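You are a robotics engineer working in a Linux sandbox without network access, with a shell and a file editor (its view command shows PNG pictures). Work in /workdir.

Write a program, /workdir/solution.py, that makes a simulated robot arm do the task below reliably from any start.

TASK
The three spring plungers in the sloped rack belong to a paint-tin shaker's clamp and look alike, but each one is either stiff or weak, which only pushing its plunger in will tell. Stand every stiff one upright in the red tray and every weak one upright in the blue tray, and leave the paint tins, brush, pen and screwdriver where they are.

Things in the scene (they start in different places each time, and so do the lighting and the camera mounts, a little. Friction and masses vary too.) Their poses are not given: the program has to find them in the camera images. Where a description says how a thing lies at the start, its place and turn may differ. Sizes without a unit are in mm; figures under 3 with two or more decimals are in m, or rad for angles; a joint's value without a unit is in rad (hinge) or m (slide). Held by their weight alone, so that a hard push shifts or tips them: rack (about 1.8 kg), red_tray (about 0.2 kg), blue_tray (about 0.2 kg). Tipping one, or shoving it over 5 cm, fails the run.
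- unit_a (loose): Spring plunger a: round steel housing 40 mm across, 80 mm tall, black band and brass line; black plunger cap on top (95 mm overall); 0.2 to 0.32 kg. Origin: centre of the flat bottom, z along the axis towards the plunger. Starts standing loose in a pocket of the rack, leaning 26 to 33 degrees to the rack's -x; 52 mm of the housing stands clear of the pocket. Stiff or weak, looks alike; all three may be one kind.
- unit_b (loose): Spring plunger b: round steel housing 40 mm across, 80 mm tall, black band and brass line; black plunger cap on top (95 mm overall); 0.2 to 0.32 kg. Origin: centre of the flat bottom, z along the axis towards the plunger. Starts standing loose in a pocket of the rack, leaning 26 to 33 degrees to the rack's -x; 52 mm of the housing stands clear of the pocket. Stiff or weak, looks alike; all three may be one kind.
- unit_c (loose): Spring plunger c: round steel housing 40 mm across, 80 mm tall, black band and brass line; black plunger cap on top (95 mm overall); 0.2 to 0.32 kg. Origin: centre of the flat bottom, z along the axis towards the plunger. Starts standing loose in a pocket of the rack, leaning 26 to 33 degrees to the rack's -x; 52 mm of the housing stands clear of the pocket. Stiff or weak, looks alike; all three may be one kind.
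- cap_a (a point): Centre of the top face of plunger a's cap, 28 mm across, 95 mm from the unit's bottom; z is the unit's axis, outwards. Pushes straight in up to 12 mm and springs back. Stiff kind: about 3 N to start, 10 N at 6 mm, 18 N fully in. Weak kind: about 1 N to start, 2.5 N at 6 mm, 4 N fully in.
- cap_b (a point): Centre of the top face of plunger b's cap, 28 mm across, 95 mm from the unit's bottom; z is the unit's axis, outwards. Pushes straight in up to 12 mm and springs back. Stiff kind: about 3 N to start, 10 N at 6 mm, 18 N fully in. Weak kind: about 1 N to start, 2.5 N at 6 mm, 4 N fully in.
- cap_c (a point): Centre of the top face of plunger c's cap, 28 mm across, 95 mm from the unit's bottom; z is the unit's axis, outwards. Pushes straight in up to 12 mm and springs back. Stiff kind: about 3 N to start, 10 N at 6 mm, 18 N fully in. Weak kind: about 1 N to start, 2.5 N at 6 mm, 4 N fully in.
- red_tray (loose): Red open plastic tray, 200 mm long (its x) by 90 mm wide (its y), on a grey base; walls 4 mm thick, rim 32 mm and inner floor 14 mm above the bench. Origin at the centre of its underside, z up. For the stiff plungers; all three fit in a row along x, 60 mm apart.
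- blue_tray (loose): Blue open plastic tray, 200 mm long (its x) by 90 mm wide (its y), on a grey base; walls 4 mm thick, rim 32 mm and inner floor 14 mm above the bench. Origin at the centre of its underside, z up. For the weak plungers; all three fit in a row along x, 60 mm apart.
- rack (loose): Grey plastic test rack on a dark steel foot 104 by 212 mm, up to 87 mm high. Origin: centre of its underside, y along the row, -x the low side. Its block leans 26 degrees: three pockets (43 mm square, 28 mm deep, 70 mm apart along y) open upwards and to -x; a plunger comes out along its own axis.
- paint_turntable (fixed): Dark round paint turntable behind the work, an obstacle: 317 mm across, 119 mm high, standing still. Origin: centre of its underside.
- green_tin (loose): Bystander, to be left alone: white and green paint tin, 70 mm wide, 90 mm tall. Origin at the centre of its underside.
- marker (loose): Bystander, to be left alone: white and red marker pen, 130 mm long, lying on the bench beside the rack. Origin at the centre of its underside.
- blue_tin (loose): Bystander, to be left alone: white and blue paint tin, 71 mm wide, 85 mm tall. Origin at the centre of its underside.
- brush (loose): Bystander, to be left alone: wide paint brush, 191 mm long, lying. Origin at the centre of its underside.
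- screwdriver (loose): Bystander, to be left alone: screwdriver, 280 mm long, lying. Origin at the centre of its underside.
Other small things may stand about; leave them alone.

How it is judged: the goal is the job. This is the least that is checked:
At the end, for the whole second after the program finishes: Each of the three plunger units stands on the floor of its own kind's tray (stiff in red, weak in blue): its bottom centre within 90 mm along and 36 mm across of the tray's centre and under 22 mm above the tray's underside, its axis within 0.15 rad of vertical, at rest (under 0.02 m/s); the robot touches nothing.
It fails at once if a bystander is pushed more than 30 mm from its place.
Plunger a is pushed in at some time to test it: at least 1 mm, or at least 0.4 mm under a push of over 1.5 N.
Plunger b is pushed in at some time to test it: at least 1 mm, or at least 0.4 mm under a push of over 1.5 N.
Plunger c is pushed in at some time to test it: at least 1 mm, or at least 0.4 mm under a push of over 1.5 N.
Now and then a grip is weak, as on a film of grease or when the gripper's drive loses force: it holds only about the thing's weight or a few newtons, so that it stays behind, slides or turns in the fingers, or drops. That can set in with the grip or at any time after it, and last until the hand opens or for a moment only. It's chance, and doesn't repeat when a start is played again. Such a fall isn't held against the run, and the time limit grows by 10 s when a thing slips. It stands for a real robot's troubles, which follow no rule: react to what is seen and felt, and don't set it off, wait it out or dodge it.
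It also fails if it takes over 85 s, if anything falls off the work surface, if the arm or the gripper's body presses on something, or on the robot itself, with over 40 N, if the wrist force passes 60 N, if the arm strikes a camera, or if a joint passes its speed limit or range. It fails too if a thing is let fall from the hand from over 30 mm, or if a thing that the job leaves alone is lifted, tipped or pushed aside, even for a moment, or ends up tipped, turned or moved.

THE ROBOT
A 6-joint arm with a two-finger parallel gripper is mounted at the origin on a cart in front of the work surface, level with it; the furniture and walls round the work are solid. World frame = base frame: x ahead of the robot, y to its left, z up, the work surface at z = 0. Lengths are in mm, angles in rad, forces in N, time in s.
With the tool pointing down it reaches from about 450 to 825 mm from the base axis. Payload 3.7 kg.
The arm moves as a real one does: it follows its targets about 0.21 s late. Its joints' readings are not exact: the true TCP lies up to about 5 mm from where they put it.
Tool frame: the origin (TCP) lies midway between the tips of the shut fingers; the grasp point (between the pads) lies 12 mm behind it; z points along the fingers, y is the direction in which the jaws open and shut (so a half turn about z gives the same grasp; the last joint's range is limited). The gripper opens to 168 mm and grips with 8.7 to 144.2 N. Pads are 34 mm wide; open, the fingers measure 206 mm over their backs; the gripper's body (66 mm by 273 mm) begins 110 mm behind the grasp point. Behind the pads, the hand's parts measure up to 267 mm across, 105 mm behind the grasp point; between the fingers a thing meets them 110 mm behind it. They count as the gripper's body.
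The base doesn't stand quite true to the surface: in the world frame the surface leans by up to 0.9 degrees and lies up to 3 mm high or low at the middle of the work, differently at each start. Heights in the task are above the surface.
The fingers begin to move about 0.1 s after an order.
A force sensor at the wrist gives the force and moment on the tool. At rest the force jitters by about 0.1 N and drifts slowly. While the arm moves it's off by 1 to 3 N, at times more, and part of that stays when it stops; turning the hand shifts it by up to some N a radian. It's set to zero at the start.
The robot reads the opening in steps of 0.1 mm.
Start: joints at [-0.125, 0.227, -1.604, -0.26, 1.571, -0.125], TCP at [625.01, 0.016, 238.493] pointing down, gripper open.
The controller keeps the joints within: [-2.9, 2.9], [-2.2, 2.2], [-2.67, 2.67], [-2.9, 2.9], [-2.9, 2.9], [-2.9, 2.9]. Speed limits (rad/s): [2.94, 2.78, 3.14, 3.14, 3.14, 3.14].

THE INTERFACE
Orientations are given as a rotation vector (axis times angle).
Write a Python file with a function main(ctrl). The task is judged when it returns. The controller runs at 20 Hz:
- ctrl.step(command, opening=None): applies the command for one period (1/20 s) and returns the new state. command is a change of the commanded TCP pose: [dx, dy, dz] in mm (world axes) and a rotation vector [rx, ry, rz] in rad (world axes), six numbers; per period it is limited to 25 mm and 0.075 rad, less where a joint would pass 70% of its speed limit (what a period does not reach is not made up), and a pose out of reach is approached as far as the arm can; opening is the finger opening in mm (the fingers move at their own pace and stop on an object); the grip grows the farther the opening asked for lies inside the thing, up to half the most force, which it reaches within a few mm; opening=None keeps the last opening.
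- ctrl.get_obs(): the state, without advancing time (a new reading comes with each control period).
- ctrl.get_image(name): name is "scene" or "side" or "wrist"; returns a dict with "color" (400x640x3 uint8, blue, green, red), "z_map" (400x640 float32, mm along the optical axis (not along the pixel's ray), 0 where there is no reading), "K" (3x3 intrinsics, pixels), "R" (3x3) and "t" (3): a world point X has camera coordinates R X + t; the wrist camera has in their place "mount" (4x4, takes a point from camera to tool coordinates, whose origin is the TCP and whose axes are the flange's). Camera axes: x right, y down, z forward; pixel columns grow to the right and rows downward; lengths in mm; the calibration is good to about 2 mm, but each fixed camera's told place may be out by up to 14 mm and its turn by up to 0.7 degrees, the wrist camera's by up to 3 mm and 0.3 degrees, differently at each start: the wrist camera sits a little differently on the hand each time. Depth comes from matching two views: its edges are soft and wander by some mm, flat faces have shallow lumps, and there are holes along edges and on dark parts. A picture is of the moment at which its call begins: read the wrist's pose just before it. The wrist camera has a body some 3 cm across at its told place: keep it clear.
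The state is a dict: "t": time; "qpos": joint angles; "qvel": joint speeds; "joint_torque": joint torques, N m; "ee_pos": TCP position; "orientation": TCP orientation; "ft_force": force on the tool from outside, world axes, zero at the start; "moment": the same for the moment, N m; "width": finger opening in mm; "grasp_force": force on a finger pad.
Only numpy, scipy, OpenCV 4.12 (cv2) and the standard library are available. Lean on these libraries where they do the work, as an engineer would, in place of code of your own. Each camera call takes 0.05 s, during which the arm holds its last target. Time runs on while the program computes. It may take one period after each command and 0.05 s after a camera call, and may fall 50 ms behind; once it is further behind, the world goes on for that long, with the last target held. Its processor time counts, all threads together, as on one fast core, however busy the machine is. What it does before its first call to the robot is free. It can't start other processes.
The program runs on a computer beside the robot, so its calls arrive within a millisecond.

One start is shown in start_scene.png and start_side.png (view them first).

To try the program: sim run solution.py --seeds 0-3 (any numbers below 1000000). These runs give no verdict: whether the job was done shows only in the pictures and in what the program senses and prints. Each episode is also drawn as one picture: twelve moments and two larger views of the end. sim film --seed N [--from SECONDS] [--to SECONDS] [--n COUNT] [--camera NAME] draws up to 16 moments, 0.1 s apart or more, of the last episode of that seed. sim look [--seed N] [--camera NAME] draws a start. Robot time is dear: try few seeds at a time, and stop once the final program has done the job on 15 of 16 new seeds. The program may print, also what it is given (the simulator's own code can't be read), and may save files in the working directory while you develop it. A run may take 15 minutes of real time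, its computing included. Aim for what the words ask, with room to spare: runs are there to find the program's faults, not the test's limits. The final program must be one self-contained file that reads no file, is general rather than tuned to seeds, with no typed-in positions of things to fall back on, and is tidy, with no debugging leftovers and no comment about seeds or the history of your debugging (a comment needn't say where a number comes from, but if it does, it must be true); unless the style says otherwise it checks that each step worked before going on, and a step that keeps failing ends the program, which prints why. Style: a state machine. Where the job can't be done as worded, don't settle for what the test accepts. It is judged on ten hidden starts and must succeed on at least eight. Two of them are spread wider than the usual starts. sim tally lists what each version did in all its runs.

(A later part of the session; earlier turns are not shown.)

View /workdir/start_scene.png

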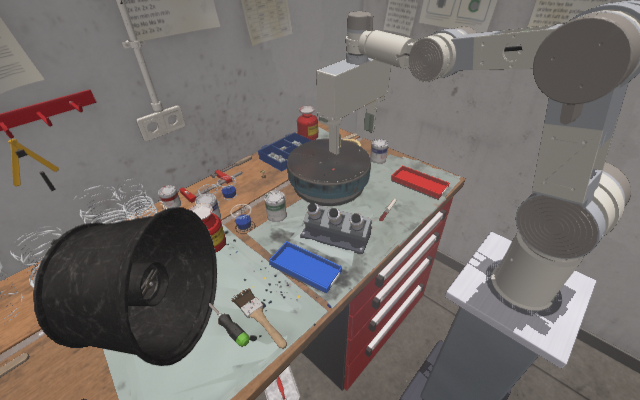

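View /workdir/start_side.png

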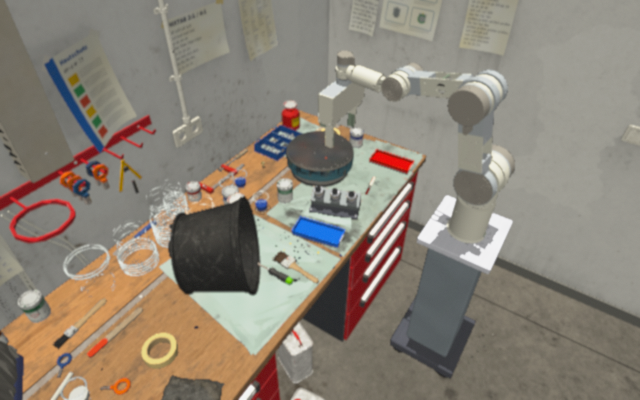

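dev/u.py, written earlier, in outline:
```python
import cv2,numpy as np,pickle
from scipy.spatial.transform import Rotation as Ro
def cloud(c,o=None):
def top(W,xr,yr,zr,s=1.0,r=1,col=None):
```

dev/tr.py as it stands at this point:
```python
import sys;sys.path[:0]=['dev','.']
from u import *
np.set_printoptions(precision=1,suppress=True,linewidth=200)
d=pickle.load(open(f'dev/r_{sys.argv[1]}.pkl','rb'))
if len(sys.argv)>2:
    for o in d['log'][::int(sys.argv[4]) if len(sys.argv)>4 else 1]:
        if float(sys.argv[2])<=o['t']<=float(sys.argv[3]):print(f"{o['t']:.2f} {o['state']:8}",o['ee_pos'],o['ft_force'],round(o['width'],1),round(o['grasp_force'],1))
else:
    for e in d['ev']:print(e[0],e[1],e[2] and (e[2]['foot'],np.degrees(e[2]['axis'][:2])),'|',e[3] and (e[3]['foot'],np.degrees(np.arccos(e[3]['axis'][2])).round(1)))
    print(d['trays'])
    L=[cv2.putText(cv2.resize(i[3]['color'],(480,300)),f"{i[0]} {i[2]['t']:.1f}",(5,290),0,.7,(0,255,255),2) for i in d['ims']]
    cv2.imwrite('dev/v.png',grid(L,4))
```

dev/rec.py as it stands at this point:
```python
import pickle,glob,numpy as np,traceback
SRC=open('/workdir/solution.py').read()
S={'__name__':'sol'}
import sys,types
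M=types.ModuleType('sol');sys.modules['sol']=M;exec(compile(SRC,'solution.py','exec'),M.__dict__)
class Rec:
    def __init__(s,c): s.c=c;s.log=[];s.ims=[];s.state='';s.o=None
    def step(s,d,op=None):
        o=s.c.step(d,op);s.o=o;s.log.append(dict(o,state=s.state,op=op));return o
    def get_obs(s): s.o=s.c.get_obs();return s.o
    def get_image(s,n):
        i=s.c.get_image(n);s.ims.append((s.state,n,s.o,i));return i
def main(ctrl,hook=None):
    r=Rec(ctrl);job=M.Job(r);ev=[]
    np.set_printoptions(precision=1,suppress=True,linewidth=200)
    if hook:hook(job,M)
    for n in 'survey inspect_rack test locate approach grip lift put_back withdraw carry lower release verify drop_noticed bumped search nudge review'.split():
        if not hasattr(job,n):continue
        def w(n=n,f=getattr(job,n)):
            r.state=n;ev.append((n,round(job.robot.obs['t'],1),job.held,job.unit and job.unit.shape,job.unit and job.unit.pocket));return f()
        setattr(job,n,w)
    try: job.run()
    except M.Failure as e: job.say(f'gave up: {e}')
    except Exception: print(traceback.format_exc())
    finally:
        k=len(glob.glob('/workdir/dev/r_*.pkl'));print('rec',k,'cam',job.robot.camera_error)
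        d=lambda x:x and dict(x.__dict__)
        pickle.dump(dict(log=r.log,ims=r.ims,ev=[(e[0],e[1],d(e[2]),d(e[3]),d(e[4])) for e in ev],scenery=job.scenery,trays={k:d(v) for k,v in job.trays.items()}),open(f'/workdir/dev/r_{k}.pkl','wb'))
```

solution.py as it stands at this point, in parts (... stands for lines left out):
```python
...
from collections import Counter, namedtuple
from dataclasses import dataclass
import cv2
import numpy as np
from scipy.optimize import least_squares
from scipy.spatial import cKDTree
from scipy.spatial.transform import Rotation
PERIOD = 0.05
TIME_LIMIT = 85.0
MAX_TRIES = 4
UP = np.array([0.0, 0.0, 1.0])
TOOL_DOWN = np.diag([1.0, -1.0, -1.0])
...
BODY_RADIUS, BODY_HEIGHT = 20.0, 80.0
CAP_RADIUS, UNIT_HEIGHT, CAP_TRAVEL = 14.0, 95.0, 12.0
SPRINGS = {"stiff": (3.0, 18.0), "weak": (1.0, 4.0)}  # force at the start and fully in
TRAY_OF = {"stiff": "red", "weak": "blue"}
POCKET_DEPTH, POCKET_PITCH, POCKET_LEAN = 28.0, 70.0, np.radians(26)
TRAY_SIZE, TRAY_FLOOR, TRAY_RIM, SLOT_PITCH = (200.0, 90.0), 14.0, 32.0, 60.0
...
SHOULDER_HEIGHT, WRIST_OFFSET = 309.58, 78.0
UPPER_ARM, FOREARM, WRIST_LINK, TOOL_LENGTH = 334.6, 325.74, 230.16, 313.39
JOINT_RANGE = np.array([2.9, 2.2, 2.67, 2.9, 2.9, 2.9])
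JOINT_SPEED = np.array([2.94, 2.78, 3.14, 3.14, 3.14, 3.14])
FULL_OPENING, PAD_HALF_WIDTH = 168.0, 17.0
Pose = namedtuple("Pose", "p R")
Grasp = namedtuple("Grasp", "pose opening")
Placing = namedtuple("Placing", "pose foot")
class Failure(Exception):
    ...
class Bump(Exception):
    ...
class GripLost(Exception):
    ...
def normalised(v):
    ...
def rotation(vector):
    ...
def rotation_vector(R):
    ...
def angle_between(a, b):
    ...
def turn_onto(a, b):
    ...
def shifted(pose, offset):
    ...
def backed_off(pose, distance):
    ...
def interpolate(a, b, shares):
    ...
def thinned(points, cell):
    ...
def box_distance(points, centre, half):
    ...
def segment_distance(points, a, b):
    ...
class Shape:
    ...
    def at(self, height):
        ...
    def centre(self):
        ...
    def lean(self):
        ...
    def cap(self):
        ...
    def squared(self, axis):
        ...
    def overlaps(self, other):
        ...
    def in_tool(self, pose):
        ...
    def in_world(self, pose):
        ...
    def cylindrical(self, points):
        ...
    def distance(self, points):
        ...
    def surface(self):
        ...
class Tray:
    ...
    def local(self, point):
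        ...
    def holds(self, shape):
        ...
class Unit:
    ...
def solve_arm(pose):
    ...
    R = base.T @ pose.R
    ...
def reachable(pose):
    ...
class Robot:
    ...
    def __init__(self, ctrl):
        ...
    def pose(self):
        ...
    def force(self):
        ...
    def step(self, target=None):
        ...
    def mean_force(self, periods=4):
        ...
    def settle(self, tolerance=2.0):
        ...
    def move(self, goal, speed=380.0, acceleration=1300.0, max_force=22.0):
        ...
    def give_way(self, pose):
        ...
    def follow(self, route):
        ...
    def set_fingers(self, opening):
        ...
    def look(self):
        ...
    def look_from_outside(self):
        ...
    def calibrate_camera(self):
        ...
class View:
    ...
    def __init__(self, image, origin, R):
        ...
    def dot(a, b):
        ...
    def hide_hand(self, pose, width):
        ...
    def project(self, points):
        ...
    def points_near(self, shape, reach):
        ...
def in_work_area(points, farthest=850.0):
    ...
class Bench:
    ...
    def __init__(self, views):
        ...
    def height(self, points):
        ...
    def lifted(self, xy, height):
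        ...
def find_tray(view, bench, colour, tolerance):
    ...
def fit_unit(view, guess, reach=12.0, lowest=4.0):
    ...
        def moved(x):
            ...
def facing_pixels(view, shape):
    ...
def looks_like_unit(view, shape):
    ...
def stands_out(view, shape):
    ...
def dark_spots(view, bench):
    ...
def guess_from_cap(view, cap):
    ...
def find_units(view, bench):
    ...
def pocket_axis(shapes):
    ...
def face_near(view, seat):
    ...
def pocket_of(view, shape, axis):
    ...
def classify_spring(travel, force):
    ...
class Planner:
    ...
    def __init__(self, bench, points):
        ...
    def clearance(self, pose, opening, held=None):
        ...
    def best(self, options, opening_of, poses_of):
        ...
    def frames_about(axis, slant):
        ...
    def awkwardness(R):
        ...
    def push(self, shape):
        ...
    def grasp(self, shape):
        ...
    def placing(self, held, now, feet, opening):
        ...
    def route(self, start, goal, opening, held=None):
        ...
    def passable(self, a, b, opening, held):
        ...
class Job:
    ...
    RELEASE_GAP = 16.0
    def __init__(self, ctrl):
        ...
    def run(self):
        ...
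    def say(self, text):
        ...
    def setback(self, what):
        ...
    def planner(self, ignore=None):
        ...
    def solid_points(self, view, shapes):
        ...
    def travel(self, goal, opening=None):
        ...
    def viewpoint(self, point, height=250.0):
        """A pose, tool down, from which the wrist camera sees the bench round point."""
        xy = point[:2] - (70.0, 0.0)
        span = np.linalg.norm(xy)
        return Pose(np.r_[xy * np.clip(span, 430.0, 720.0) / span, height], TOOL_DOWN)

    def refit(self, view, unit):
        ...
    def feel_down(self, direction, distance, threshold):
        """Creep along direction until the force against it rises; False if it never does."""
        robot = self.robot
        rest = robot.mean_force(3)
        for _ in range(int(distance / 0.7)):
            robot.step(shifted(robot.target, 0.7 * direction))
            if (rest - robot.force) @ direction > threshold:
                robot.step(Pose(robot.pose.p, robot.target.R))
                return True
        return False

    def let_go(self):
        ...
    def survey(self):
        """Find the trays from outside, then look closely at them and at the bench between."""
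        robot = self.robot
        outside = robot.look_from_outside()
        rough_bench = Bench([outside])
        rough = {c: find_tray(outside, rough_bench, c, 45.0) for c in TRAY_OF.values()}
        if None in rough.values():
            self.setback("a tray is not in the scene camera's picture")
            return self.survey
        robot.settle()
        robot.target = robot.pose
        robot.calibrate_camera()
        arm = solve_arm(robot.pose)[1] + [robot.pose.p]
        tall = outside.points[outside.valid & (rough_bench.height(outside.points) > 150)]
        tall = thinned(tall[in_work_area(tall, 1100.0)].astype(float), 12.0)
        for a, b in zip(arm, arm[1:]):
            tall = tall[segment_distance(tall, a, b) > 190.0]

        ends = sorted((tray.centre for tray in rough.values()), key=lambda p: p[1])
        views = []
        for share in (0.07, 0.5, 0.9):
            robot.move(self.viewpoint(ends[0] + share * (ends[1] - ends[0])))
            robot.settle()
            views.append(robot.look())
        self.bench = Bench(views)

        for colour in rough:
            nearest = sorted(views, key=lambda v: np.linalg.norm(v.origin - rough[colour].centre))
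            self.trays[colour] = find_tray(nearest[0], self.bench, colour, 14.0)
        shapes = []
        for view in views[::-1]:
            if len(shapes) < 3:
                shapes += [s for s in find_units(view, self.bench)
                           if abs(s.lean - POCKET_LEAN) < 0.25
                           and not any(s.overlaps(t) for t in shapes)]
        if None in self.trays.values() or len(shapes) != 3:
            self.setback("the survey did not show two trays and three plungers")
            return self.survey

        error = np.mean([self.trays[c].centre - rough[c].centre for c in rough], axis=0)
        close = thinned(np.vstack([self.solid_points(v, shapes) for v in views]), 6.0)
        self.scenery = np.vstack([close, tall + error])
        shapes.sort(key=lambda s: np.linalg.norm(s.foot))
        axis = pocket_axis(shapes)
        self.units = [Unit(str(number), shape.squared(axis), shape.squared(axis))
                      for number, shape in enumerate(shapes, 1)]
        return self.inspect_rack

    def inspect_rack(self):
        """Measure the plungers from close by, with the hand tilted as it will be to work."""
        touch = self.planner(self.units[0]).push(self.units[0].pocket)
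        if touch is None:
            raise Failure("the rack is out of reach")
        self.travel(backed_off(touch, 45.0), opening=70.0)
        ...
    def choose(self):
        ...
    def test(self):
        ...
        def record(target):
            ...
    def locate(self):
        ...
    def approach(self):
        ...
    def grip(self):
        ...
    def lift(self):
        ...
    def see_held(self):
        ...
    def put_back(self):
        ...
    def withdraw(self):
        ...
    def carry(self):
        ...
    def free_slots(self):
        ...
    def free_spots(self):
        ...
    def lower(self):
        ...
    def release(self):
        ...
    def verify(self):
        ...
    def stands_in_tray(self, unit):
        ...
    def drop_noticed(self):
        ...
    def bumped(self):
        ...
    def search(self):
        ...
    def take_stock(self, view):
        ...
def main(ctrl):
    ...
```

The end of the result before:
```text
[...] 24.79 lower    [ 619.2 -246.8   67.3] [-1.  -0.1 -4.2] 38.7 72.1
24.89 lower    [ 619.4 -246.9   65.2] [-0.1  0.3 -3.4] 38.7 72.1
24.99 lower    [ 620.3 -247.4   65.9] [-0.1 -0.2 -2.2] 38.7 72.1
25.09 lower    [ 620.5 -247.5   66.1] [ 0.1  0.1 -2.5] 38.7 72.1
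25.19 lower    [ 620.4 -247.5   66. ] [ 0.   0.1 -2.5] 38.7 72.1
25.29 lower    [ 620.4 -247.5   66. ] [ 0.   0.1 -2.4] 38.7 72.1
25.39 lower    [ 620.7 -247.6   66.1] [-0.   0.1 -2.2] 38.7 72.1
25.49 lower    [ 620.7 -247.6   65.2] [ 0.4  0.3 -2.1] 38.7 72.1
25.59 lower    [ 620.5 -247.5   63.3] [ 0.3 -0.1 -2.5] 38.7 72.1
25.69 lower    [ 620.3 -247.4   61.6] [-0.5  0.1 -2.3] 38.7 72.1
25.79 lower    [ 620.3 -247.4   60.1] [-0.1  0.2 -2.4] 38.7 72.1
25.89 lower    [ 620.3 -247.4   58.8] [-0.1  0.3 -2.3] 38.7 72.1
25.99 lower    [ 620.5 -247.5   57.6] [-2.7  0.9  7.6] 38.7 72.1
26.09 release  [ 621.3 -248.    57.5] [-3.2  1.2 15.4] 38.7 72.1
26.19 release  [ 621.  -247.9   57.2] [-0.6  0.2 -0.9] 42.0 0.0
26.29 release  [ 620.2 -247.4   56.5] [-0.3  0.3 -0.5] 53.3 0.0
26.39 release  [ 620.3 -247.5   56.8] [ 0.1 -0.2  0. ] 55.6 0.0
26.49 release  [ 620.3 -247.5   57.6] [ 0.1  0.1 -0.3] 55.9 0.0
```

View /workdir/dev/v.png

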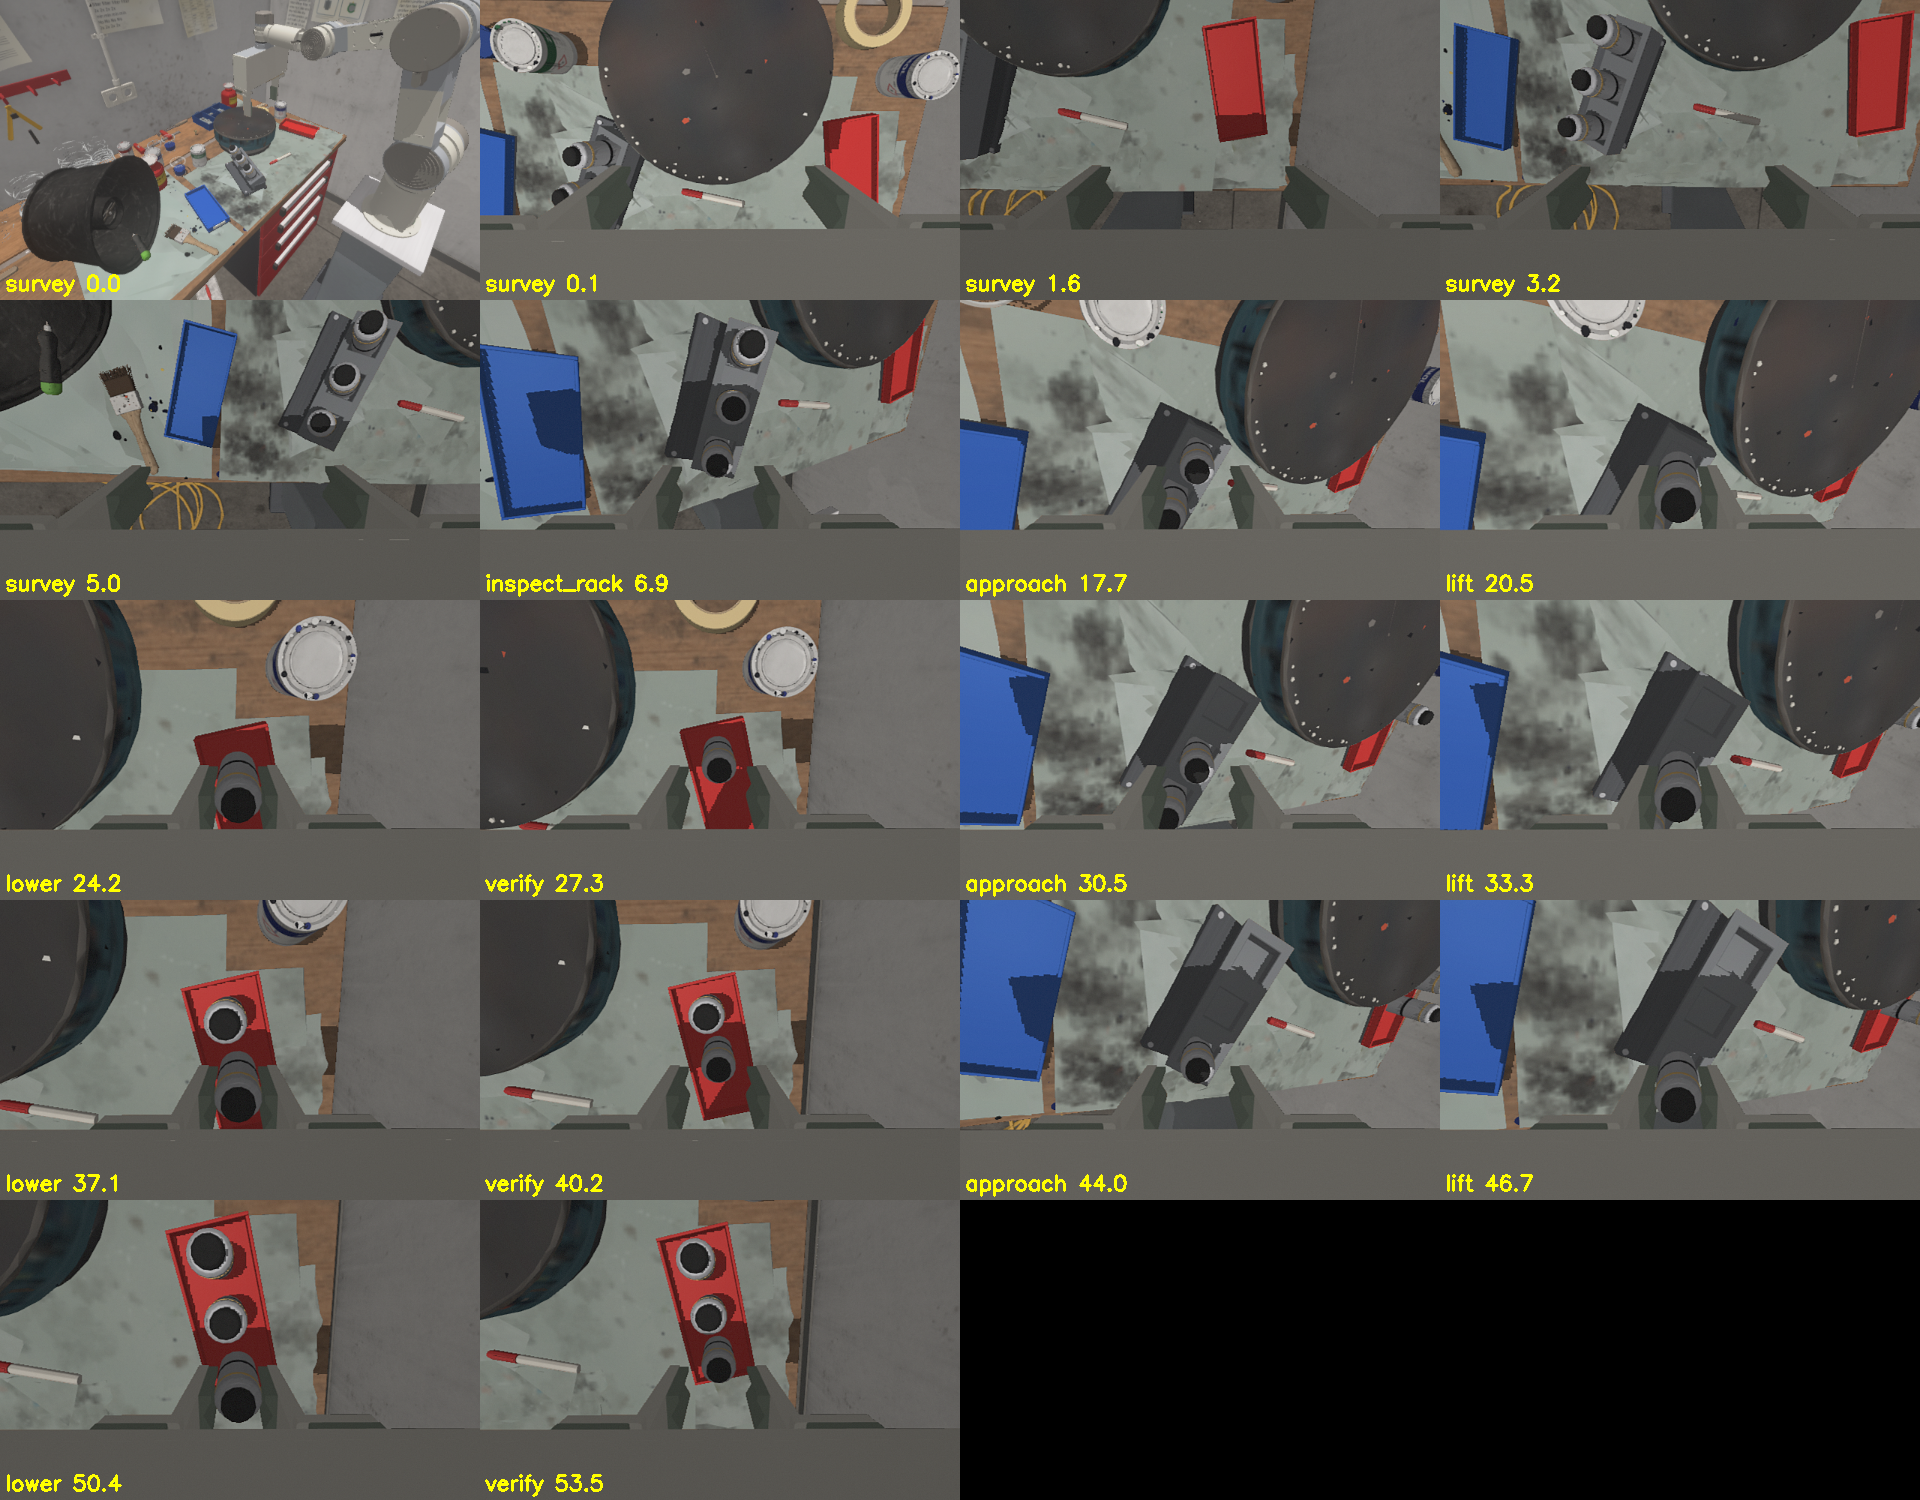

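```bash
cd /workdir; python3 - <<'E'
s=open('solution.py').read()
s=s.replace("xy = point[:2] - (70.0, 0.0)","xy = point[:2] - (45.0, 0.0)")
s=s.replace("int(distance / 0.7)","int(distance / 0.55)").replace("0.7 * direction","0.55 * direction")
open('solution.py','w').write(s)
E
sim run dev/rec.py --seeds 1-6
```

```text
seed 1: ran (55.78 s, 0.68 s of it while the program computed)
  peaks (forces smoothed over 0.04 s; joint_speed as a share of its limit): {'wrist_N': 15.22, 'joint_speed': 0.32}
  printed:
      9.9 s  plunger 1 is stiff: 8.3 N at 5.0 mm
     13.1 s  plunger 2 is stiff: 8.8 N at 4.8 mm
     16.3 s  plunger 3 is stiff: 8.5 N at 4.7 mm
     27.2 s  plunger 3 stands in the red tray
     40.7 s  plunger 1 stands in the red tray
     54.4 s  plunger 2 stands in the red tray
     54.4 s  done: all three plungers stand in their trays
    rec 4 cam [-2.5 -3.2  0. ]
seed 2: ran (51.81 s, 0.61 s of it while the program computed)
  peaks (forces smoothed over 0.04 s; joint_speed as a share of its limit): {'wrist_N': 16.52, 'joint_speed': 0.37}
  printed:
      9.8 s  plunger 1 is weak: 3.2 N at 8.1 mm
     13.0 s  plunger 2 is stiff: 8.8 N at 4.9 mm
     16.2 s  plunger 3 is stiff: 8.2 N at 4.2 mm
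     26.4 s  plunger 3 stands in the red tray
     39.3 s  plunger 2 stands in the red tray
     50.4 s  plunger 1 stands in the blue tray
     50.4 s  done: all three plungers stand in their trays
    rec 3 cam [-3.3 -1.   0. ]
seed 3: ran (47.56 s, 0.66 s of it while the program computed)
  peaks (forces smoothed over 0.04 s; joint_speed as a share of its limit): {'wrist_N': 13.52, 'joint_speed': 0.32}
  printed:
      9.3 s  plunger 1 is stiff: 8.4 N at 5.4 mm
     12.7 s  plunger 2 is weak: 3.0 N at 8.4 mm
     16.0 s  plunger 3 is weak: 2.8 N at 8.4 mm
     25.7 s  plunger 3 stands in the blue tray
     35.9 s  plunger 1 stands in the red tray
     46.1 s  plunger 2 stands in the blue tray
     46.1 s  done: all three plungers stand in their trays
    rec 1 cam [-1.5 -1.2  0. ]
seed 4: ran (47.71 s, 0.66 s of it while the program computed)
  peaks (forces smoothed over 0.04 s; joint_speed as a share of its limit): {'wrist_N': 12.11, 'joint_speed': 0.29}
  printed:
      9.4 s  plunger 1 is stiff: 8.7 N at 2.1 mm
     12.7 s  plunger 2 is weak: 4.0 N at 8.1 mm
     15.6 s  plunger 3 is stiff: 8.4 N at 1.9 mm
     23.8 s  plunger 3 stands in the red tray
     35.2 s  plunger 2 stands in the blue tray
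     46.3 s  plunger 1 stands in the red tray
     46.3 s  done: all three plungers stand in their trays
    rec 2 cam [-0.9 -1.3  0. ]
seed 5: ran (47.43 s, 0.68 s of it while the program computed)
  peaks (forces smoothed over 0.04 s; joint_speed as a share of its limit): {'wrist_N': 15.3, 'joint_speed': 0.38}
  printed:
      9.2 s  plunger 1 is stiff: 8.9 N at 3.8 mm
     12.5 s  plunger 2 is weak: 3.5 N at 8.4 mm
     15.5 s  plunger 3 is stiff: 8.5 N at 3.0 mm
     24.9 s  plunger 3 stands in the red tray
     35.4 s  plunger 2 stands in the blue tray
     46.0 s  plunger 1 stands in the red tray
     46.0 s  done: all three plungers stand in their trays
    rec 5 cam [ 0.9 -0.6  0. ]
seed 6: ran (51.96 s, 0.71 s of it while the program computed)
  peaks (forces smoothed over 0.04 s; joint_speed as a share of its limit): {'wrist_N': 15.46, 'joint_speed': 0.32}
  printed:
     10.5 s  plunger 1 is stiff: 7.4 N at 7.1 mm
     14.2 s  plunger 2 is stiff: 7.5 N at 7.0 mm
     17.8 s  plunger 3 is weak: 2.3 N at 7.7 mm
     26.2 s  plunger 3 stands in the blue tray
     37.8 s  plunger 2 stands in the red tray
     50.6 s  plunger 1 stands in the red tray
     50.6 s  done: all three plungers stand in their trays
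    rec 6 cam [-0.9 -0.5  0. ]
seed 1 drawn, picture: /workdir/pics/film_9_1.png
seed 2 drawn, picture: /workdir/pics/film_9_2.png
seed 3 drawn, picture: /workdir/pics/film_9_3.png
seed 4 drawn, picture: /workdir/pics/film_9_4.png
seed 5 drawn, picture: /workdir/pics/film_9_5.png
seed 6 drawn, picture: /workdir/pics/film_9_6.png
6 run
```

```bash
cd /workdir; python3 - <<'E'
import sys;sys.path[:0]=['dev','.']
from u import *
np.set_printoptions(precision=1,suppress=True,linewidth=200)
import solution as S
for k in range(7):
    d=pickle.load(open(f'dev/r_{k}.pkl','rb'));_,_,o,im=d['ims'][1]
    W=cloud(im).reshape(-1,3);x,y,z=W.T
    class C:
        get_obs=lambda s:o
        get_image=lambda s,n:im
    r=S.Robot(C());r.calibrate_camera();dx,dy,_=r.camera_error
    b=abs(y-dy)-84;m=(z>-80)&(z<-58)&(abs(x-dx)<13)&(b>2.5)&(b<6)&(abs(x-dx)>6)
    m2=(z>-80)&(z<-58)&(abs(x-dx-8)<5)&(b>2.5)&(b<6)
    offs=[]
    ev=d['ev']
    for e,n in zip(ev,ev[1:]):
        if e[0]=='test':
            sh=S.Shape(**e[3]);L=[l for l in d['log'] if e[1]<l['t']<n[1]-.3]
            tr=np.array([(sh.cap-l['ee_pos'])@sh.axis for l in L]);f=np.array([l['ft_force']@sh.axis for l in L]);i=np.argmax(tr>-5.2);f-=f[i-3:i].mean()
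            F=f[np.argmax(tr)-3:np.argmax(tr)+1].mean()
            if F>6: offs.append(tr.max()-(F-3)/1.25)
    print(k,m.sum(),np.median(z[m]).round(1),m2.sum(),np.median(z[m2]).round(1),np.array(offs))
E
sed -i "s|k=len(glob.glob('/workdir/dev/r_\*.pkl'))|k=int(abs(r.ims[0][3]['t'].sum())*100)%100000|" dev/rec.py; rm dev/r_[1-6].pkl.bak 2>/dev/null
cat > dev/drop.py <<'E'
import sys,types,numpy as np
R=types.ModuleType('rec');exec(open('/workdir/dev/rec.py').read(),R.__dict__)
class Drop:
    """opens the hand for a moment at a random point of the n-th carry"""
    def __init__(s,c):
        s.c=c;s.job=None;s.n=0;s.left=0;s.done=False;s.t0=None
    def get_obs(s):return s.c.get_obs()
    def get_image(s,n):
        i=s.c.get_image(n)
        if n=='scene' and not hasattr(s,'when'):
            g=np.random.default_rng(int(abs(i['t'].sum())*100));s.which=int(g.integers(0,3));s.when=g.uniform(*WHEN);print('drop',s.which,round(s.when,2))
        return i
    def step(s,d,op=None):
        j=s.job
        if j.robot.held_width is not None and not s.done and sum(u.sorted for u in j.units)==s.which:
            s.n+=1
            if s.n*.05>s.when: s.done=True;s.left=4;print('open at',j.robot.obs['t'],j.robot.pose.p)
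        if s.left:s.left-=1;op=42.
        return s.c.step(d,op)
WHEN=(0.3,4.2)
def main(ctrl):
    d=Drop(ctrl)
    R.main(d,lambda job,M:setattr(d,'job',job))
E
sim run dev/drop.py --seeds 7-10
```

```text
0 260 -65.5 259 -65.3 [2.9 2.3]
1 223 -64.6 254 -64.6 [1.7]
2 160 -61.3 214 -61.1 [-2.3 -2.6]
3 230 -63.8 223 -63.7 []
4 236 -64.3 230 -64.1 [0.8 0.3 0.6]
5 168 -62.5 228 -62.4 [-0.2]
6 212 -66.8 250 -66.7 [4.]
seed 7: stopped at 22.16 s: the force at the wrist passed 60 N (22.16 s, 0.34 s of it while the program computed)
  peaks (forces smoothed over 0.04 s; joint_speed as a share of its limit): {'wrist_N': 62.03, 'joint_speed': 0.3}
  printed:
    drop 0 2.24
      6.9 s  not every plunger shows from close by
     10.2 s  plunger 1 is weak: 3.1 N at 8.3 mm
     13.6 s  plunger 2 is weak: 3.1 N at 8.3 mm
     16.9 s  plunger 3 is stiff: 8.2 N at 5.5 mm
    open at 21.6917 [587.1 474.8  97.5]
    rec 75018 cam [-1.2 -1.7  0. ]
seed 8: ran (43.57 s, 0.42 s of it while the program computed)
  peaks (forces smoothed over 0.04 s; joint_speed as a share of its limit): {'wrist_N': 12.52, 'joint_speed': 0.28}
  printed:
    drop 2 4.14
      9.6 s  plunger 1 is weak: 2.3 N at 8.1 mm
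     12.9 s  plunger 2 is weak: 2.7 N at 8.1 mm
     16.2 s  plunger 3 is weak: 2.6 N at 8.1 mm
     24.2 s  plunger 3 stands in the blue tray
     33.1 s  plunger 2 stands in the blue tray
    open at 40.6667 [412.6 354.9  58.9]
     42.2 s  plunger 1 stands in the blue tray
     42.2 s  done: all three plungers stand in their trays
    rec 82126 cam [-1.3 -2.2  0. ]
seed 9: ran (53.07 s, 0.67 s of it while the program computed)
  peaks (forces smoothed over 0.04 s; joint_speed as a share of its limit): {'wrist_N': 14.78, 'joint_speed': 0.37}
  printed:
    drop 2 1.0
      9.8 s  plunger 1 is stiff: 8.8 N at 6.1 mm
     13.1 s  plunger 2 is stiff: 8.7 N at 6.0 mm
     16.3 s  plunger 3 is stiff: 8.4 N at 6.0 mm
     26.6 s  plunger 3 stands in the red tray
     38.8 s  plunger 2 stands in the red tray
    open at 44.6167 [419.8 140.2 122.9]
     47.5 s  plunger 1: turned in the fingers
     51.7 s  plunger 1 stands in the red tray
     51.7 s  done: all three plungers stand in their trays
    rec 77389 cam [-1. -0.  0.]
seed 10: ran (52.56 s, 0.76 s of it while the program computed)
  peaks (forces smoothed over 0.04 s; joint_speed as a share of its limit): {'wrist_N': 16.43, 'joint_speed': 0.37}
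  printed:
    drop 2 2.91
     10.1 s  plunger 1 is weak: 2.8 N at 8.1 mm
     13.3 s  plunger 2 is stiff: 8.5 N at 4.3 mm
     16.6 s  plunger 3 is weak: 3.2 N at 8.1 mm
     27.4 s  plunger 3 stands in the blue tray
     40.7 s  plunger 1 stands in the blue tray
    open at 49.2083 [547.2 462.2  73.5]
     51.2 s  plunger 2 stands in the red tray
     51.2 s  done: all three plungers stand in their trays
    rec 79145 cam [-2.4 -3.1  0. ]
seed 7 drawn, picture: /workdir/pics/film_13_7.png
seed 8 drawn, picture: /workdir/pics/film_13_8.png
seed 9 drawn, picture: /workdir/pics/film_13_9.png
seed 10 drawn, picture: /workdir/pics/film_13_10.png
4 run
<stdin>:19: RuntimeWarning: Mean of empty slice.
numpy/_core/_methods.py:144: RuntimeWarning: invalid value encountered in scalar divide
  ret = ret.dtype.type(ret / rcount)
```

```bash
cd /workdir; python3 dev/tr.py 75018 21.5 22.3; python3 dev/tr.py 79145 49.1 50.3;  python3 dev/tr.py 77389 44.5 45.3; python3 dev/tr.py 77389 | tail -12; python3 dev/tr.py 75018 | tail -3
```

View /workdir/dev/v.png

```text
21.54 carry    [586.9 472.2  97.4] [-0.3  1.  -3.2] 38.5 71.9
21.59 carry    [586.9 473.5  97.3] [-0.3  0.4 -3.2] 38.5 71.9
21.64 carry    [587.  474.3  97.4] [-0.   0.2 -3. ] 38.5 71.9
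21.69 carry    [587.1 474.8  97.5] [-0.   0.1 -2.3] 38.5 71.9
21.74 carry    [587.1 475.1  97.6] [ 0.1 -0.  -2.7] 38.5 71.9
21.84 lower    [587.2 475.5  97.5] [ 0.1 -0.   0.4] 40.6 0.0
21.89 lower    [587.2 475.7  97.6] [ 0.1 -0.3  0.3] 41.5 0.0
21.94 lower    [587.4 475.8  97.4] [-0.5 -0.4 -0.2] 41.9 0.2
21.99 lower    [587.7 476.2  96.6] [-0.2 -1.1  2.7] 41.9 0.6
22.04 lower    [587.8 476.8  94.6] [ 0.  -0.8  2.2] 42.0 0.1
22.09 lower    [587.9 477.3  91.2] [-15.3 -10.9  48. ] 38.7 35.2
22.14 lower    [591.4 479.2  91.5] [-11.4  -9.3  64. ] 38.1 72.6
49.11 lower    [547.  462.   75.6] [-0.6 -0.4 -4.4] 38.5 72.1
49.16 lower    [546.9 462.   73.8] [-0.4 -0.4 -4.2] 38.5 72.1
49.21 lower    [547.2 462.2  73.5] [-0.4 -0.3 -3.4] 38.5 72.1
49.26 lower    [547.6 462.5  73.8] [-0.  -0.2 -2. ] 38.5 72.1
49.31 lower    [547.9 462.7  74.1] [-0.1 -0.3 -2.5] 38.5 72.1
49.36 lower    [548.2 462.9  74.3] [ 0.2 -0.1  0.5] 40.6 0.0
49.41 lower    [548.3 462.9  74.4] [-0.2 -0.   0.1] 41.5 0.0
49.46 lower    [548.4 462.8  74.4] [ 0.  -0.1  0.2] 41.9 0.0
49.51 lower    [548.4 462.8  74.3] [ 0.  -0.2  0.3] 41.9 0.0
49.56 lower    [548.4 462.7  74.3] [-0.6 -2.6  2.4] 38.7 42.7
49.61 lower    [548.4 462.7  74.3] [-0.5 -0.   1.7] 38.5 72.0
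49.66 lower    [548.4 462.7  74.3] [-0.8 -0.3  2. ] 38.5 72.0
49.71 lower    [548.4 462.7  74.3] [-1.  -0.4  2.4] 38.5 72.0
49.76 lower    [548.5 462.7  74.3] [-1.  -0.5  2.4] 38.5 72.0
49.81 lower    [548.6 462.8  74.3] [-1.5 -1.   4.4] 38.5 71.9
49.86 lower    [548.8 462.9  74.3] [-2.3 -1.4  8.5] 38.5 71.9
49.91 lower    [549.2 463.1  74.2] [-2.3 -1.7 12.5] 38.5 71.9
49.96 release  [549.4 463.2  74.2] [-3.4 -2.2 18.3] 38.5 71.9
50.01 release  [549.4 463.2  74.2] [-1.6 -0.1  9.3] 38.5 71.9
50.06 release  [549.  462.9  74. ] [ 0.  -0.  -0.2] 41.9 0.0
50.11 release  [548.6 462.6  73.7] [-0.5 -0.2 -0.8] 48.2 0.0
50.16 release  [548.6 462.5  73.8] [-0.1 -0.2 -0.4] 53.3 0.0
50.21 release  [548.8 462.6  74. ] [-0.3  0.1 -0. ] 55.0 0.0
50.26 release  [549.  462.7  74.3] [-0.1  0.   0.1] 55.6 0.0
44.57 carry    [419.8 140.1 122.7] [-0.1 -0.1 -2.7] 38.5 72.1
44.62 carry    [419.8 140.2 122.9] [ 0.1 -0.  -2.9] 38.5 72.1
44.67 carry    [419.7 140.2 123.3] [ 0.2 -0.2 -3.5] 38.5 72.1
44.72 carry    [419.3 140.1 124.5] [ 0.2 -0.5 -4.5] 38.5 72.1
44.77 carry    [419.1 140.1 127. ] [-0.4 -0.2 -3.6] 40.6 0.4
44.82 carry    [419.1 140.2 131.1] [-0.2 -0.9 -3. ] 41.6 0.7
44.87 carry    [419.6 140.5 136.4] [ 0.1 -0.6 -1.6] 41.9 0.8
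44.92 carry    [420.3 140.8 142.1] [ 0.5 -0.5 -1.3] 42.0 1.3
44.97 carry    [421.  141.1 147. ] [-0.  -0.4 -1.3] 40.1 68.0
45.02 carry    [421.4 141.3 150.6] [ 0.4  0.4 -1.2] 40.0 67.9
45.07 carry    [421.5 140.6 152.4] [-0.1  0.6 -2.5] 40.0 67.9
45.12 carry    [421.6 139.1 153.3] [ 0.6  1.4 -1.4] 40.0 67.9
45.17 carry    [421.7 136.  153.3] [-0.   0.9 -2.7] 40.0 67.9
45.22 carry    [422.1 131.4 152.9] [-0.3  1.5 -2.6] 40.0 67.9
45.27 carry    [423.  125.2 152.7] [-0.1  1.4 -3.2] 40.0 67.9
release 37.5 (array([ 1.1,  0.7, 39.6]), array([-0.6, -0.8])) | (array([494.2, 112.7,  51.1]), np.float64(28.2))
verify 38.8 None | (array([ 556.2, -283. ,   20.3]), np.float64(0.0))
approach 38.8 None | (array([424.9, 105. ,  51.3]), np.float64(27.2))
grip 43.1 None | (array([424.1, 104.6,  51.3]), np.float64(27.9))
lift 43.5 (array([-0.4, -0.1, 39.4]), array([ 0.1, -0. ])) | (array([424.1, 104.6,  51.3]), np.float64(27.9))
carry 44.4 (array([ 0.9,  1.6, 39.3]), array([-0.5, -1.6])) | (array([424.1, 104.6,  51.3]), np.float64(27.9))
lower 47.5 (array([ 0.9,  1.6, 39.3]), array([-0.5, -1.6])) | (array([424.1, 104.6,  51.3]), np.float64(27.9))
carry 47.5 (array([ 0.5, -8.4, 50.6]), array([-0.4,  7.6])) | (array([424.1, 104.6,  51.3]), np.float64(27.9))
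lower 48.4 (array([ 0.5, -8.4, 50.6]), array([-0.4,  7.6])) | (array([424.1, 104.6,  51.3]), np.float64(27.9))
release 50.4 (array([ 0.3, -8.5, 50.6]), array([-0.1,  7.5])) | (array([424.1, 104.6,  51.3]), np.float64(27.9))
verify 51.7 None | (array([ 496.4, -276.5,   20.3]), np.float64(0.0))
{'red': {'centre': array([ 555.3, -282.5,   22.1]), 'along': array([ 1. , -0.1, -0. ])}, 'blue': {'centre': array([557.4, 400.4,  19.3]), 'along': array([ 1. , -0.1, -0. ])}}
carry 20.2 (array([ 1.1, -3.5, 39.3]), array([-0.7,  3. ])) | (array([633.7, 234.1,  53. ]), np.float64(25.7))
lower 21.7 (array([ 1.1, -3.5, 39.3]), array([-0.7,  3. ])) | (array([633.7, 234.1,  53. ]), np.float64(25.7))
{'red': {'centre': array([528.5, 463.5,  24.7]), 'along': array([1. , 0.2, 0. ])}, 'blue': {'centre': array([ 466.7, -249.6,   15.4]), 'along': array([ 1. , -0.1, -0. ])}}
```

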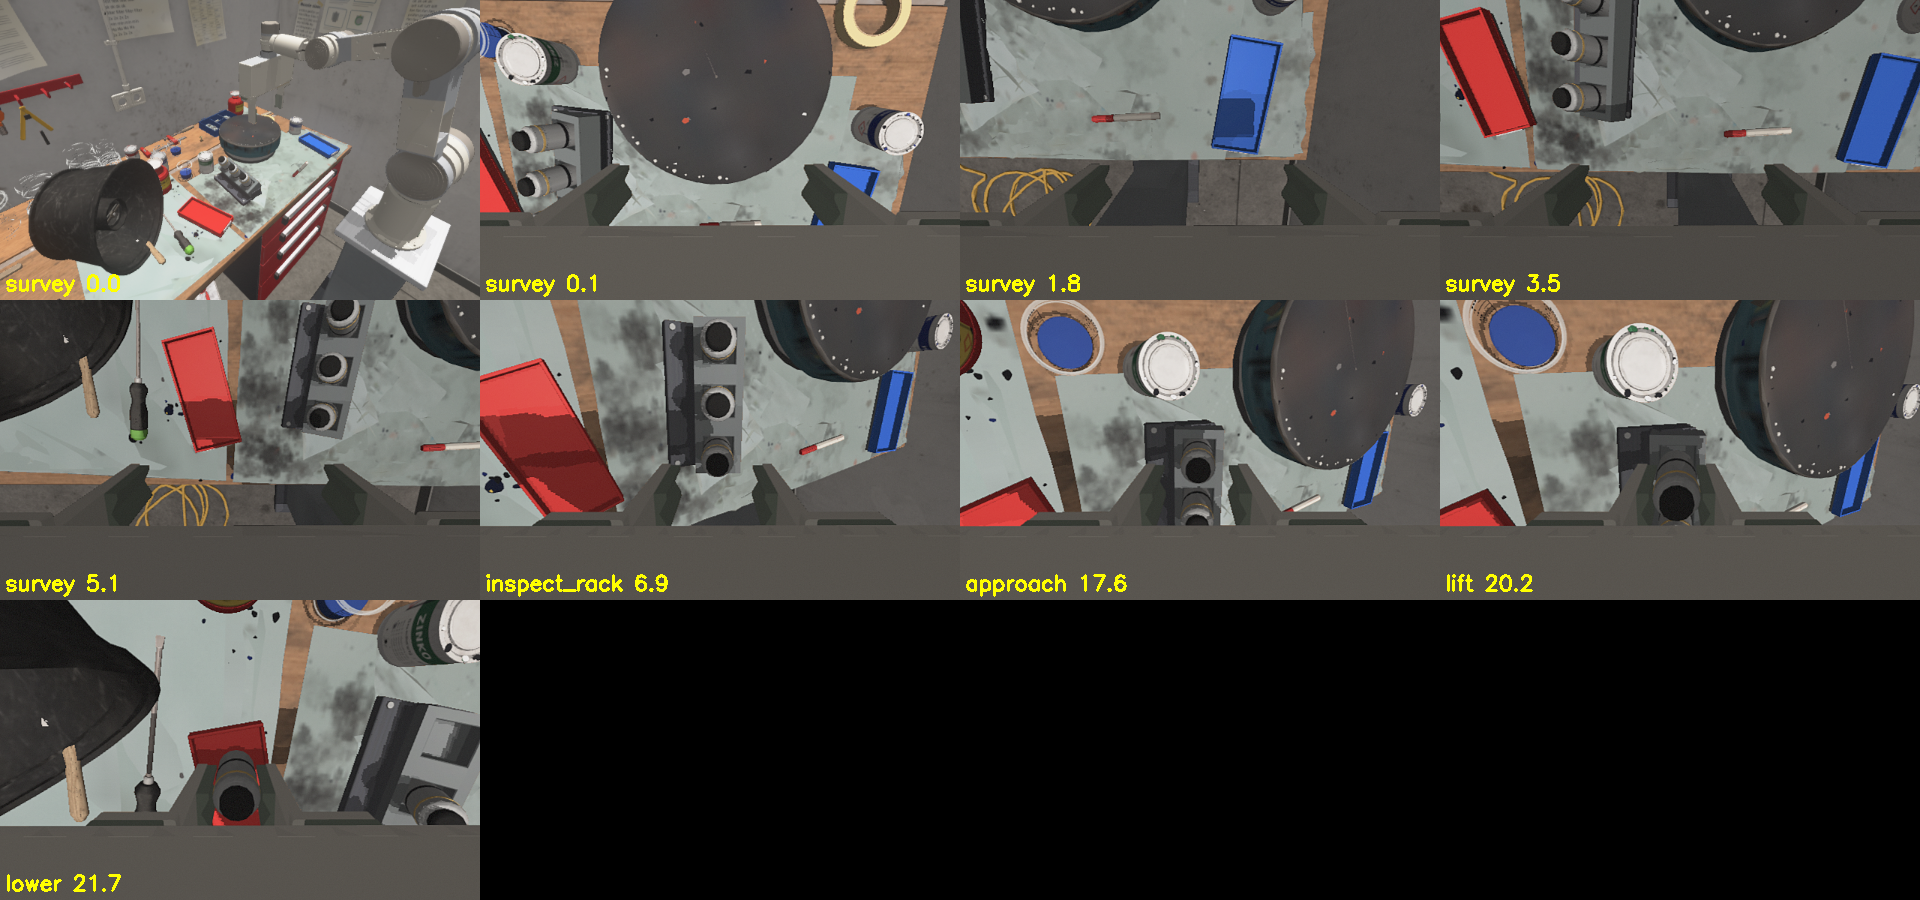

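```bash
cd /workdir; cat > dev/off2.py <<'E'
import sys,glob;sys.path[:0]=['dev','.']
from u import *
import solution as S,dbg
np.set_printoptions(precision=1,suppress=True,linewidth=200)
def views(d):
    class C:
        def get_obs(s):return s.i[2]
        def get_image(s,n):return s.i[3]
    c=C();c.i=d['ims'][1];r=S.Robot(c);r.calibrate_camera()
    for i in d['ims'][1:]:
        if i[1]=='wrist':c.i=i;yield i[0],i[2],r.look()
if __name__=='__main__':
  dbg.patch(S,np)
  for f in sorted(glob.glob('dev/r_*.pkl')):
    d=pickle.load(open(f,'rb'));print(f)
    U=[S.Shape(**e[3]) for e in d['ev'] if e[0]=='test']
    for st,o,v in views(d):
        if st=='inspect_rack':
            for u in U:S.fit_unit(v,u,lowest=32)
        if st=='verify':
            e=[e for e in d['ev'] if e[0]=='verify' and abs(e[1]-o['t'])<.3][0];print('  v',end='');S.fit_unit(v,S.Shape(**e[3]))
E
OMP_NUM_THREADS=1 python3 dev/off2.py
```

```text
dev/r_0.pkl
        ? True [487.7 262.7 139.2] [0.1 0.4 0.9] cap 56 61 hous 51 58 empty 3 n 391 V 27.0 85.0
        ? True [552.9 235.9 138.6] [0.1 0.4 0.9] cap 42 42 hous 0 0 empty 0 n 105 V 28.0 87.0
        ? True [618.1 207.4 139.3] [0.2 0.3 0.9] cap 58 58 hous 4 4 empty 0 n 261 V 40.5 140.0
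  v        ? True [ 620.7 -248.2  113. ] [-0.  0.  1.] cap 48 50 hous 52 57 empty 1 n 453 V 27.0 86.0
  v        ? True [ 562.  -259.6  112.8] [-0. -0.  1.] cap 55 58 hous 56 56 empty 2 n 411 V 26.0 82.0
  v        ? True [ 503.9 -267.9  112.3] [-0. -0.  1.] cap 57 59 hous 59 59 empty 2 n 484 V 25.0 78.0
dev/r_1.pkl
        ? True [500.2 195.7 130. ] [-0.2  0.4  0.9] cap 54 54 hous 54 59 empty 0 n 314 V 29.5 87.0
        ? True [566.7 217.3 131.6] [-0.2  0.4  0.9] cap 47 48 hous 0 0 empty 0 n 142 V 48.0 170.5
        ? True [635.5 239.6 133.3] [-0.1  0.4  0.9] cap 54 54 hous 0 0 empty 0 n 261 V 48.0 168.0
  v        ? True [ 565.9 -157.8  107.9] [-0. -0.  1.] cap 63 63 hous 68 68 empty 0 n 524 V 29.0 83.0
  v        ? True [582.5 374.6 110.9] [-0.  0.  1.] cap 60 62 hous 65 65 empty 0 n 491 V 27.0 76.0
  v        ? True [ 507.5 -142.7  106.9] [-0. -0.  1.] cap 61 61 hous 67 67 empty 0 n 527 V 28.0 79.0
dev/r_2.pkl
        ? True [410.7 292.2 135.3] [-0.1  0.5  0.9] cap 62 65 hous 41 60 empty 8 n 293 V 38.0 137.0
        ? True [480.8 300.4 135. ] [-0.1  0.5  0.9] cap 48 48 hous 0 0 empty 0 n 96 V 46.0 173.0
        ? True [553.  310.4 134.3] [0.  0.5 0.9] cap 63 63 hous 19 39 empty 9 n 312 V 44.0 164.0
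  v        ? True [558.8 455.9 112.1] [-0. -0.  1.] cap 66 66 hous 44 44 empty 0 n 361 V 48.0 103.0
  v        ? True [ 636.4 -219.7  112.9] [-0.  0.  1.] cap 66 66 hous 52 52 empty 0 n 400 V 46.0 108.0
  v        ? True [500.  466.7 112.5] [-0. -0.  1.] cap 66 66 hous 48 48 empty 0 n 397 V 47.0 99.0
dev/r_3.pkl
        ? True [396.7 244.8 133.4] [-0.1  0.4  0.9] cap 56 58 hous 55 63 empty 1 n 296 V 26.0 135.0
        ? True [466.2 260.  133.4] [-0.1  0.5  0.9] cap 47 47 hous 0 0 empty 0 n 119 V 41.0 171.0
        ? True [535.3 274.  134.5] [-0.   0.5  0.9] cap 58 58 hous 0 0 empty 0 n 259 V 40.5 156.0
  v        ? True [ 537.6 -175.8  107.1] [-0.  0.  1.] cap 52 54 hous 65 65 empty 0 n 496 V 26.0 83.0
  v        ? True [ 479.7 -188.1  106.5] [-0.  0.  1.] cap 60 63 hous 63 68 empty 1 n 520 V 23.5 76.0
  v        ? True [531.9 445.2 114. ] [-0.  0.  1.] cap 63 66 hous 57 57 empty 1 n 494 V 26.0 87.0
dev/r_4.pkl
        ? True [493.2 268.7 134.8] [-0.2  0.4  0.9] cap 63 69 hous 35 72 empty 8 n 245 V 47.0 141.0
        ? True [562.  284.4 135.2] [-0.2  0.4  0.9] cap 48 48 hous 0 0 empty 0 n 136 V 53.5 151.0
        ? True [631.1 302.9 134.3] [-0.   0.4  0.9] cap 57 57 hous 0 0 empty 0 n 211 V 57.0 133.0
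  v        ? True [ 585.9 -251.8  112.6] [-0.  0.  1.] cap 65 65 hous 43 43 empty 0 n 315 V 48.0 148.0
  v        ? True [ 526.5 -257.1  113.2] [-0. -0.  1.] cap 64 66 hous 56 56 empty 1 n 382 V 46.0 134.5
  v        ? True [ 466.6 -262.8  113.8] [0. 0. 1.] cap 65 65 hous 58 58 empty 0 n 452 V 45.0 97.0
dev/r_5.pkl
        ? True [400.8 177.9 130.9] [-0.   0.4  0.9] cap 48 50 hous 53 60 empty 1 n 367 V 30.0 103.0
        ? True [471.  177.9 131.2] [-0.1  0.4  0.9] cap 48 48 hous 0 0 empty 0 n 116 V 47.5 172.0
        ? True [542.5 176.5 132.4] [0.1 0.4 0.9] cap 48 48 hous 0 0 empty 0 n 190 V 48.5 168.5
  v        ? True [ 536.6 -180.9  104.3] [-0. -0.  1.] cap 61 62 hous 53 53 empty 0 n 452 V 29.0 97.0
  v        ? True [671.4 333.1 111.6] [-0. -0.  1.] cap 59 59 hous 57 57 empty 0 n 428 V 28.0 90.5
  v        ? True [ 477.2 -176.   104.3] [-0.  0.  1.] cap 57 58 hous 55 55 empty 0 n 423 V 27.0 96.0
dev/r_6.pkl
        ? True [507.3 271.6 140.5] [-0.1  0.4  0.9] cap 56 59 hous 48 67 empty 1 n 288 V 34.0 153.0
        ? True [577.7 279.  140.6] [-0.1  0.4  0.9] cap 48 48 hous 0 0 empty 0 n 116 V 44.0 175.5
        ? True [647.6 288.7 139.6] [0.  0.4 0.9] cap 48 48 hous 0 0 empty 0 n 178 V 44.0 152.5
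  v        ? True [584.2 433.8 119.1] [-0.  0.  1.] cap 62 63 hous 49 52 empty 0 n 345 V 31.5 157.0
  v        ? True [ 549.8 -172.7  117. ] [ 0. -0.  1.] cap 60 60 hous 31 31 empty 0 n 305 V 37.0 150.0
  v        ? True [ 490.3 -166.2  117.4] [-0.  0.  1.] cap 56 57 hous 54 56 empty 0 n 436 V 27.5 131.0
dev/r_75018.pkl
        ? True [498.1 291.9 136.9] [0.  0.4 0.9] cap 65 65 hous 50 58 empty 0 n 326 V 24.0 79.0
        ? True [567.9 284.2 136.9] [-0.   0.4  0.9] cap 48 48 hous 0 0 empty 0 n 97 V 40.0 155.0
        ? False [640.2 274.5 137.8] [0.2 0.4 0.9] cap 60 60 hous 7 23 empty 11 n 253 V 40.0 148.0
dev/r_77389.pkl
        ? True [420.5 147.9 135.9] [-0.1  0.4  0.9] cap 66 66 hous 44 50 empty 0 n 252 V 49.0 132.5
        ? True [491.  155.9 135.6] [-0.1  0.4  0.9] cap 48 48 hous 0 0 empty 0 n 93 V 54.0 146.0
        ? True [561.7 164.4 135.5] [0.1 0.4 0.9] cap 60 60 hous 1 1 empty 0 n 225 V 50.0 124.0
  v        ? True [ 615.4 -286.6  114.9] [-0.  0.  1.] cap 63 65 hous 46 46 empty 1 n 355 V 63.0 159.0
  v        ? True [ 556.  -281.7  115.3] [-0.  0.  1.] cap 66 66 hous 47 47 empty 0 n 322 V 61.0 155.0
  v        ? True [ 496.5 -276.7  115.5] [ 0. -0.  1.] cap 66 66 hous 52 52 empty 0 n 389 V 59.0 139.0
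dev/r_79145.pkl
        ? True [420.4 230.2 136.1] [-0.2  0.4  0.9] cap 50 56 hous 51 62 empty 4 n 404 V 29.0 93.0
        ? True [487.1 254.5 137. ] [-0.2  0.4  0.9] cap 46 46 hous 0 0 empty 0 n 92 V 39.0 142.5
        ? True [552.9 280.9 137.1] [-0.1  0.4  0.9] cap 56 56 hous 0 0 empty 0 n 227 V 39.0 137.0
  v        ? True [ 543.  -207.5  111.2] [-0. -0.  1.] cap 62 64 hous 54 54 empty 1 n 394 V 26.0 86.0
  v        ? True [ 483.1 -200.   111.7] [-0.  0.  1.] cap 46 47 hous 57 57 empty 0 n 421 V 25.0 83.0
  v        ? True [548.4 464.7 115.4] [-0.   0.1  1. ] cap 57 57 hous 56 60 empty 2 n 399 V 29.0 91.0
dev/r_82126.pkl
        ? True [400.  218.7 136.7] [-0.1  0.4  0.9] cap 54 58 hous 41 45 empty 3 n 350 V 27.5 113.0
        ? True [467.6 240.2 136.3] [-0.2  0.5  0.9] cap 46 46 hous 0 0 empty 0 n 79 V 49.5 217.0
        ? True [536.  261.9 136.4] [-0.   0.5  0.9] cap 62 63 hous 15 22 empty 0 n 285 V 48.0 209.0
  v        ? True [531.4 377.3 114.2] [0. 0. 1.] cap 54 55 hous 57 57 empty 0 n 413 V 28.0 97.0
  v        ? True [472.  366.1 114. ] [ 0. -0.  1.] cap 57 57 hous 49 49 empty 0 n 339 V 28.0 106.0
  v        ? True [413.9 355.4 114.3] [ 0. -0.  1.] cap 43 43 hous 50 50 empty 0 n 374 V 30.0 108.0
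```

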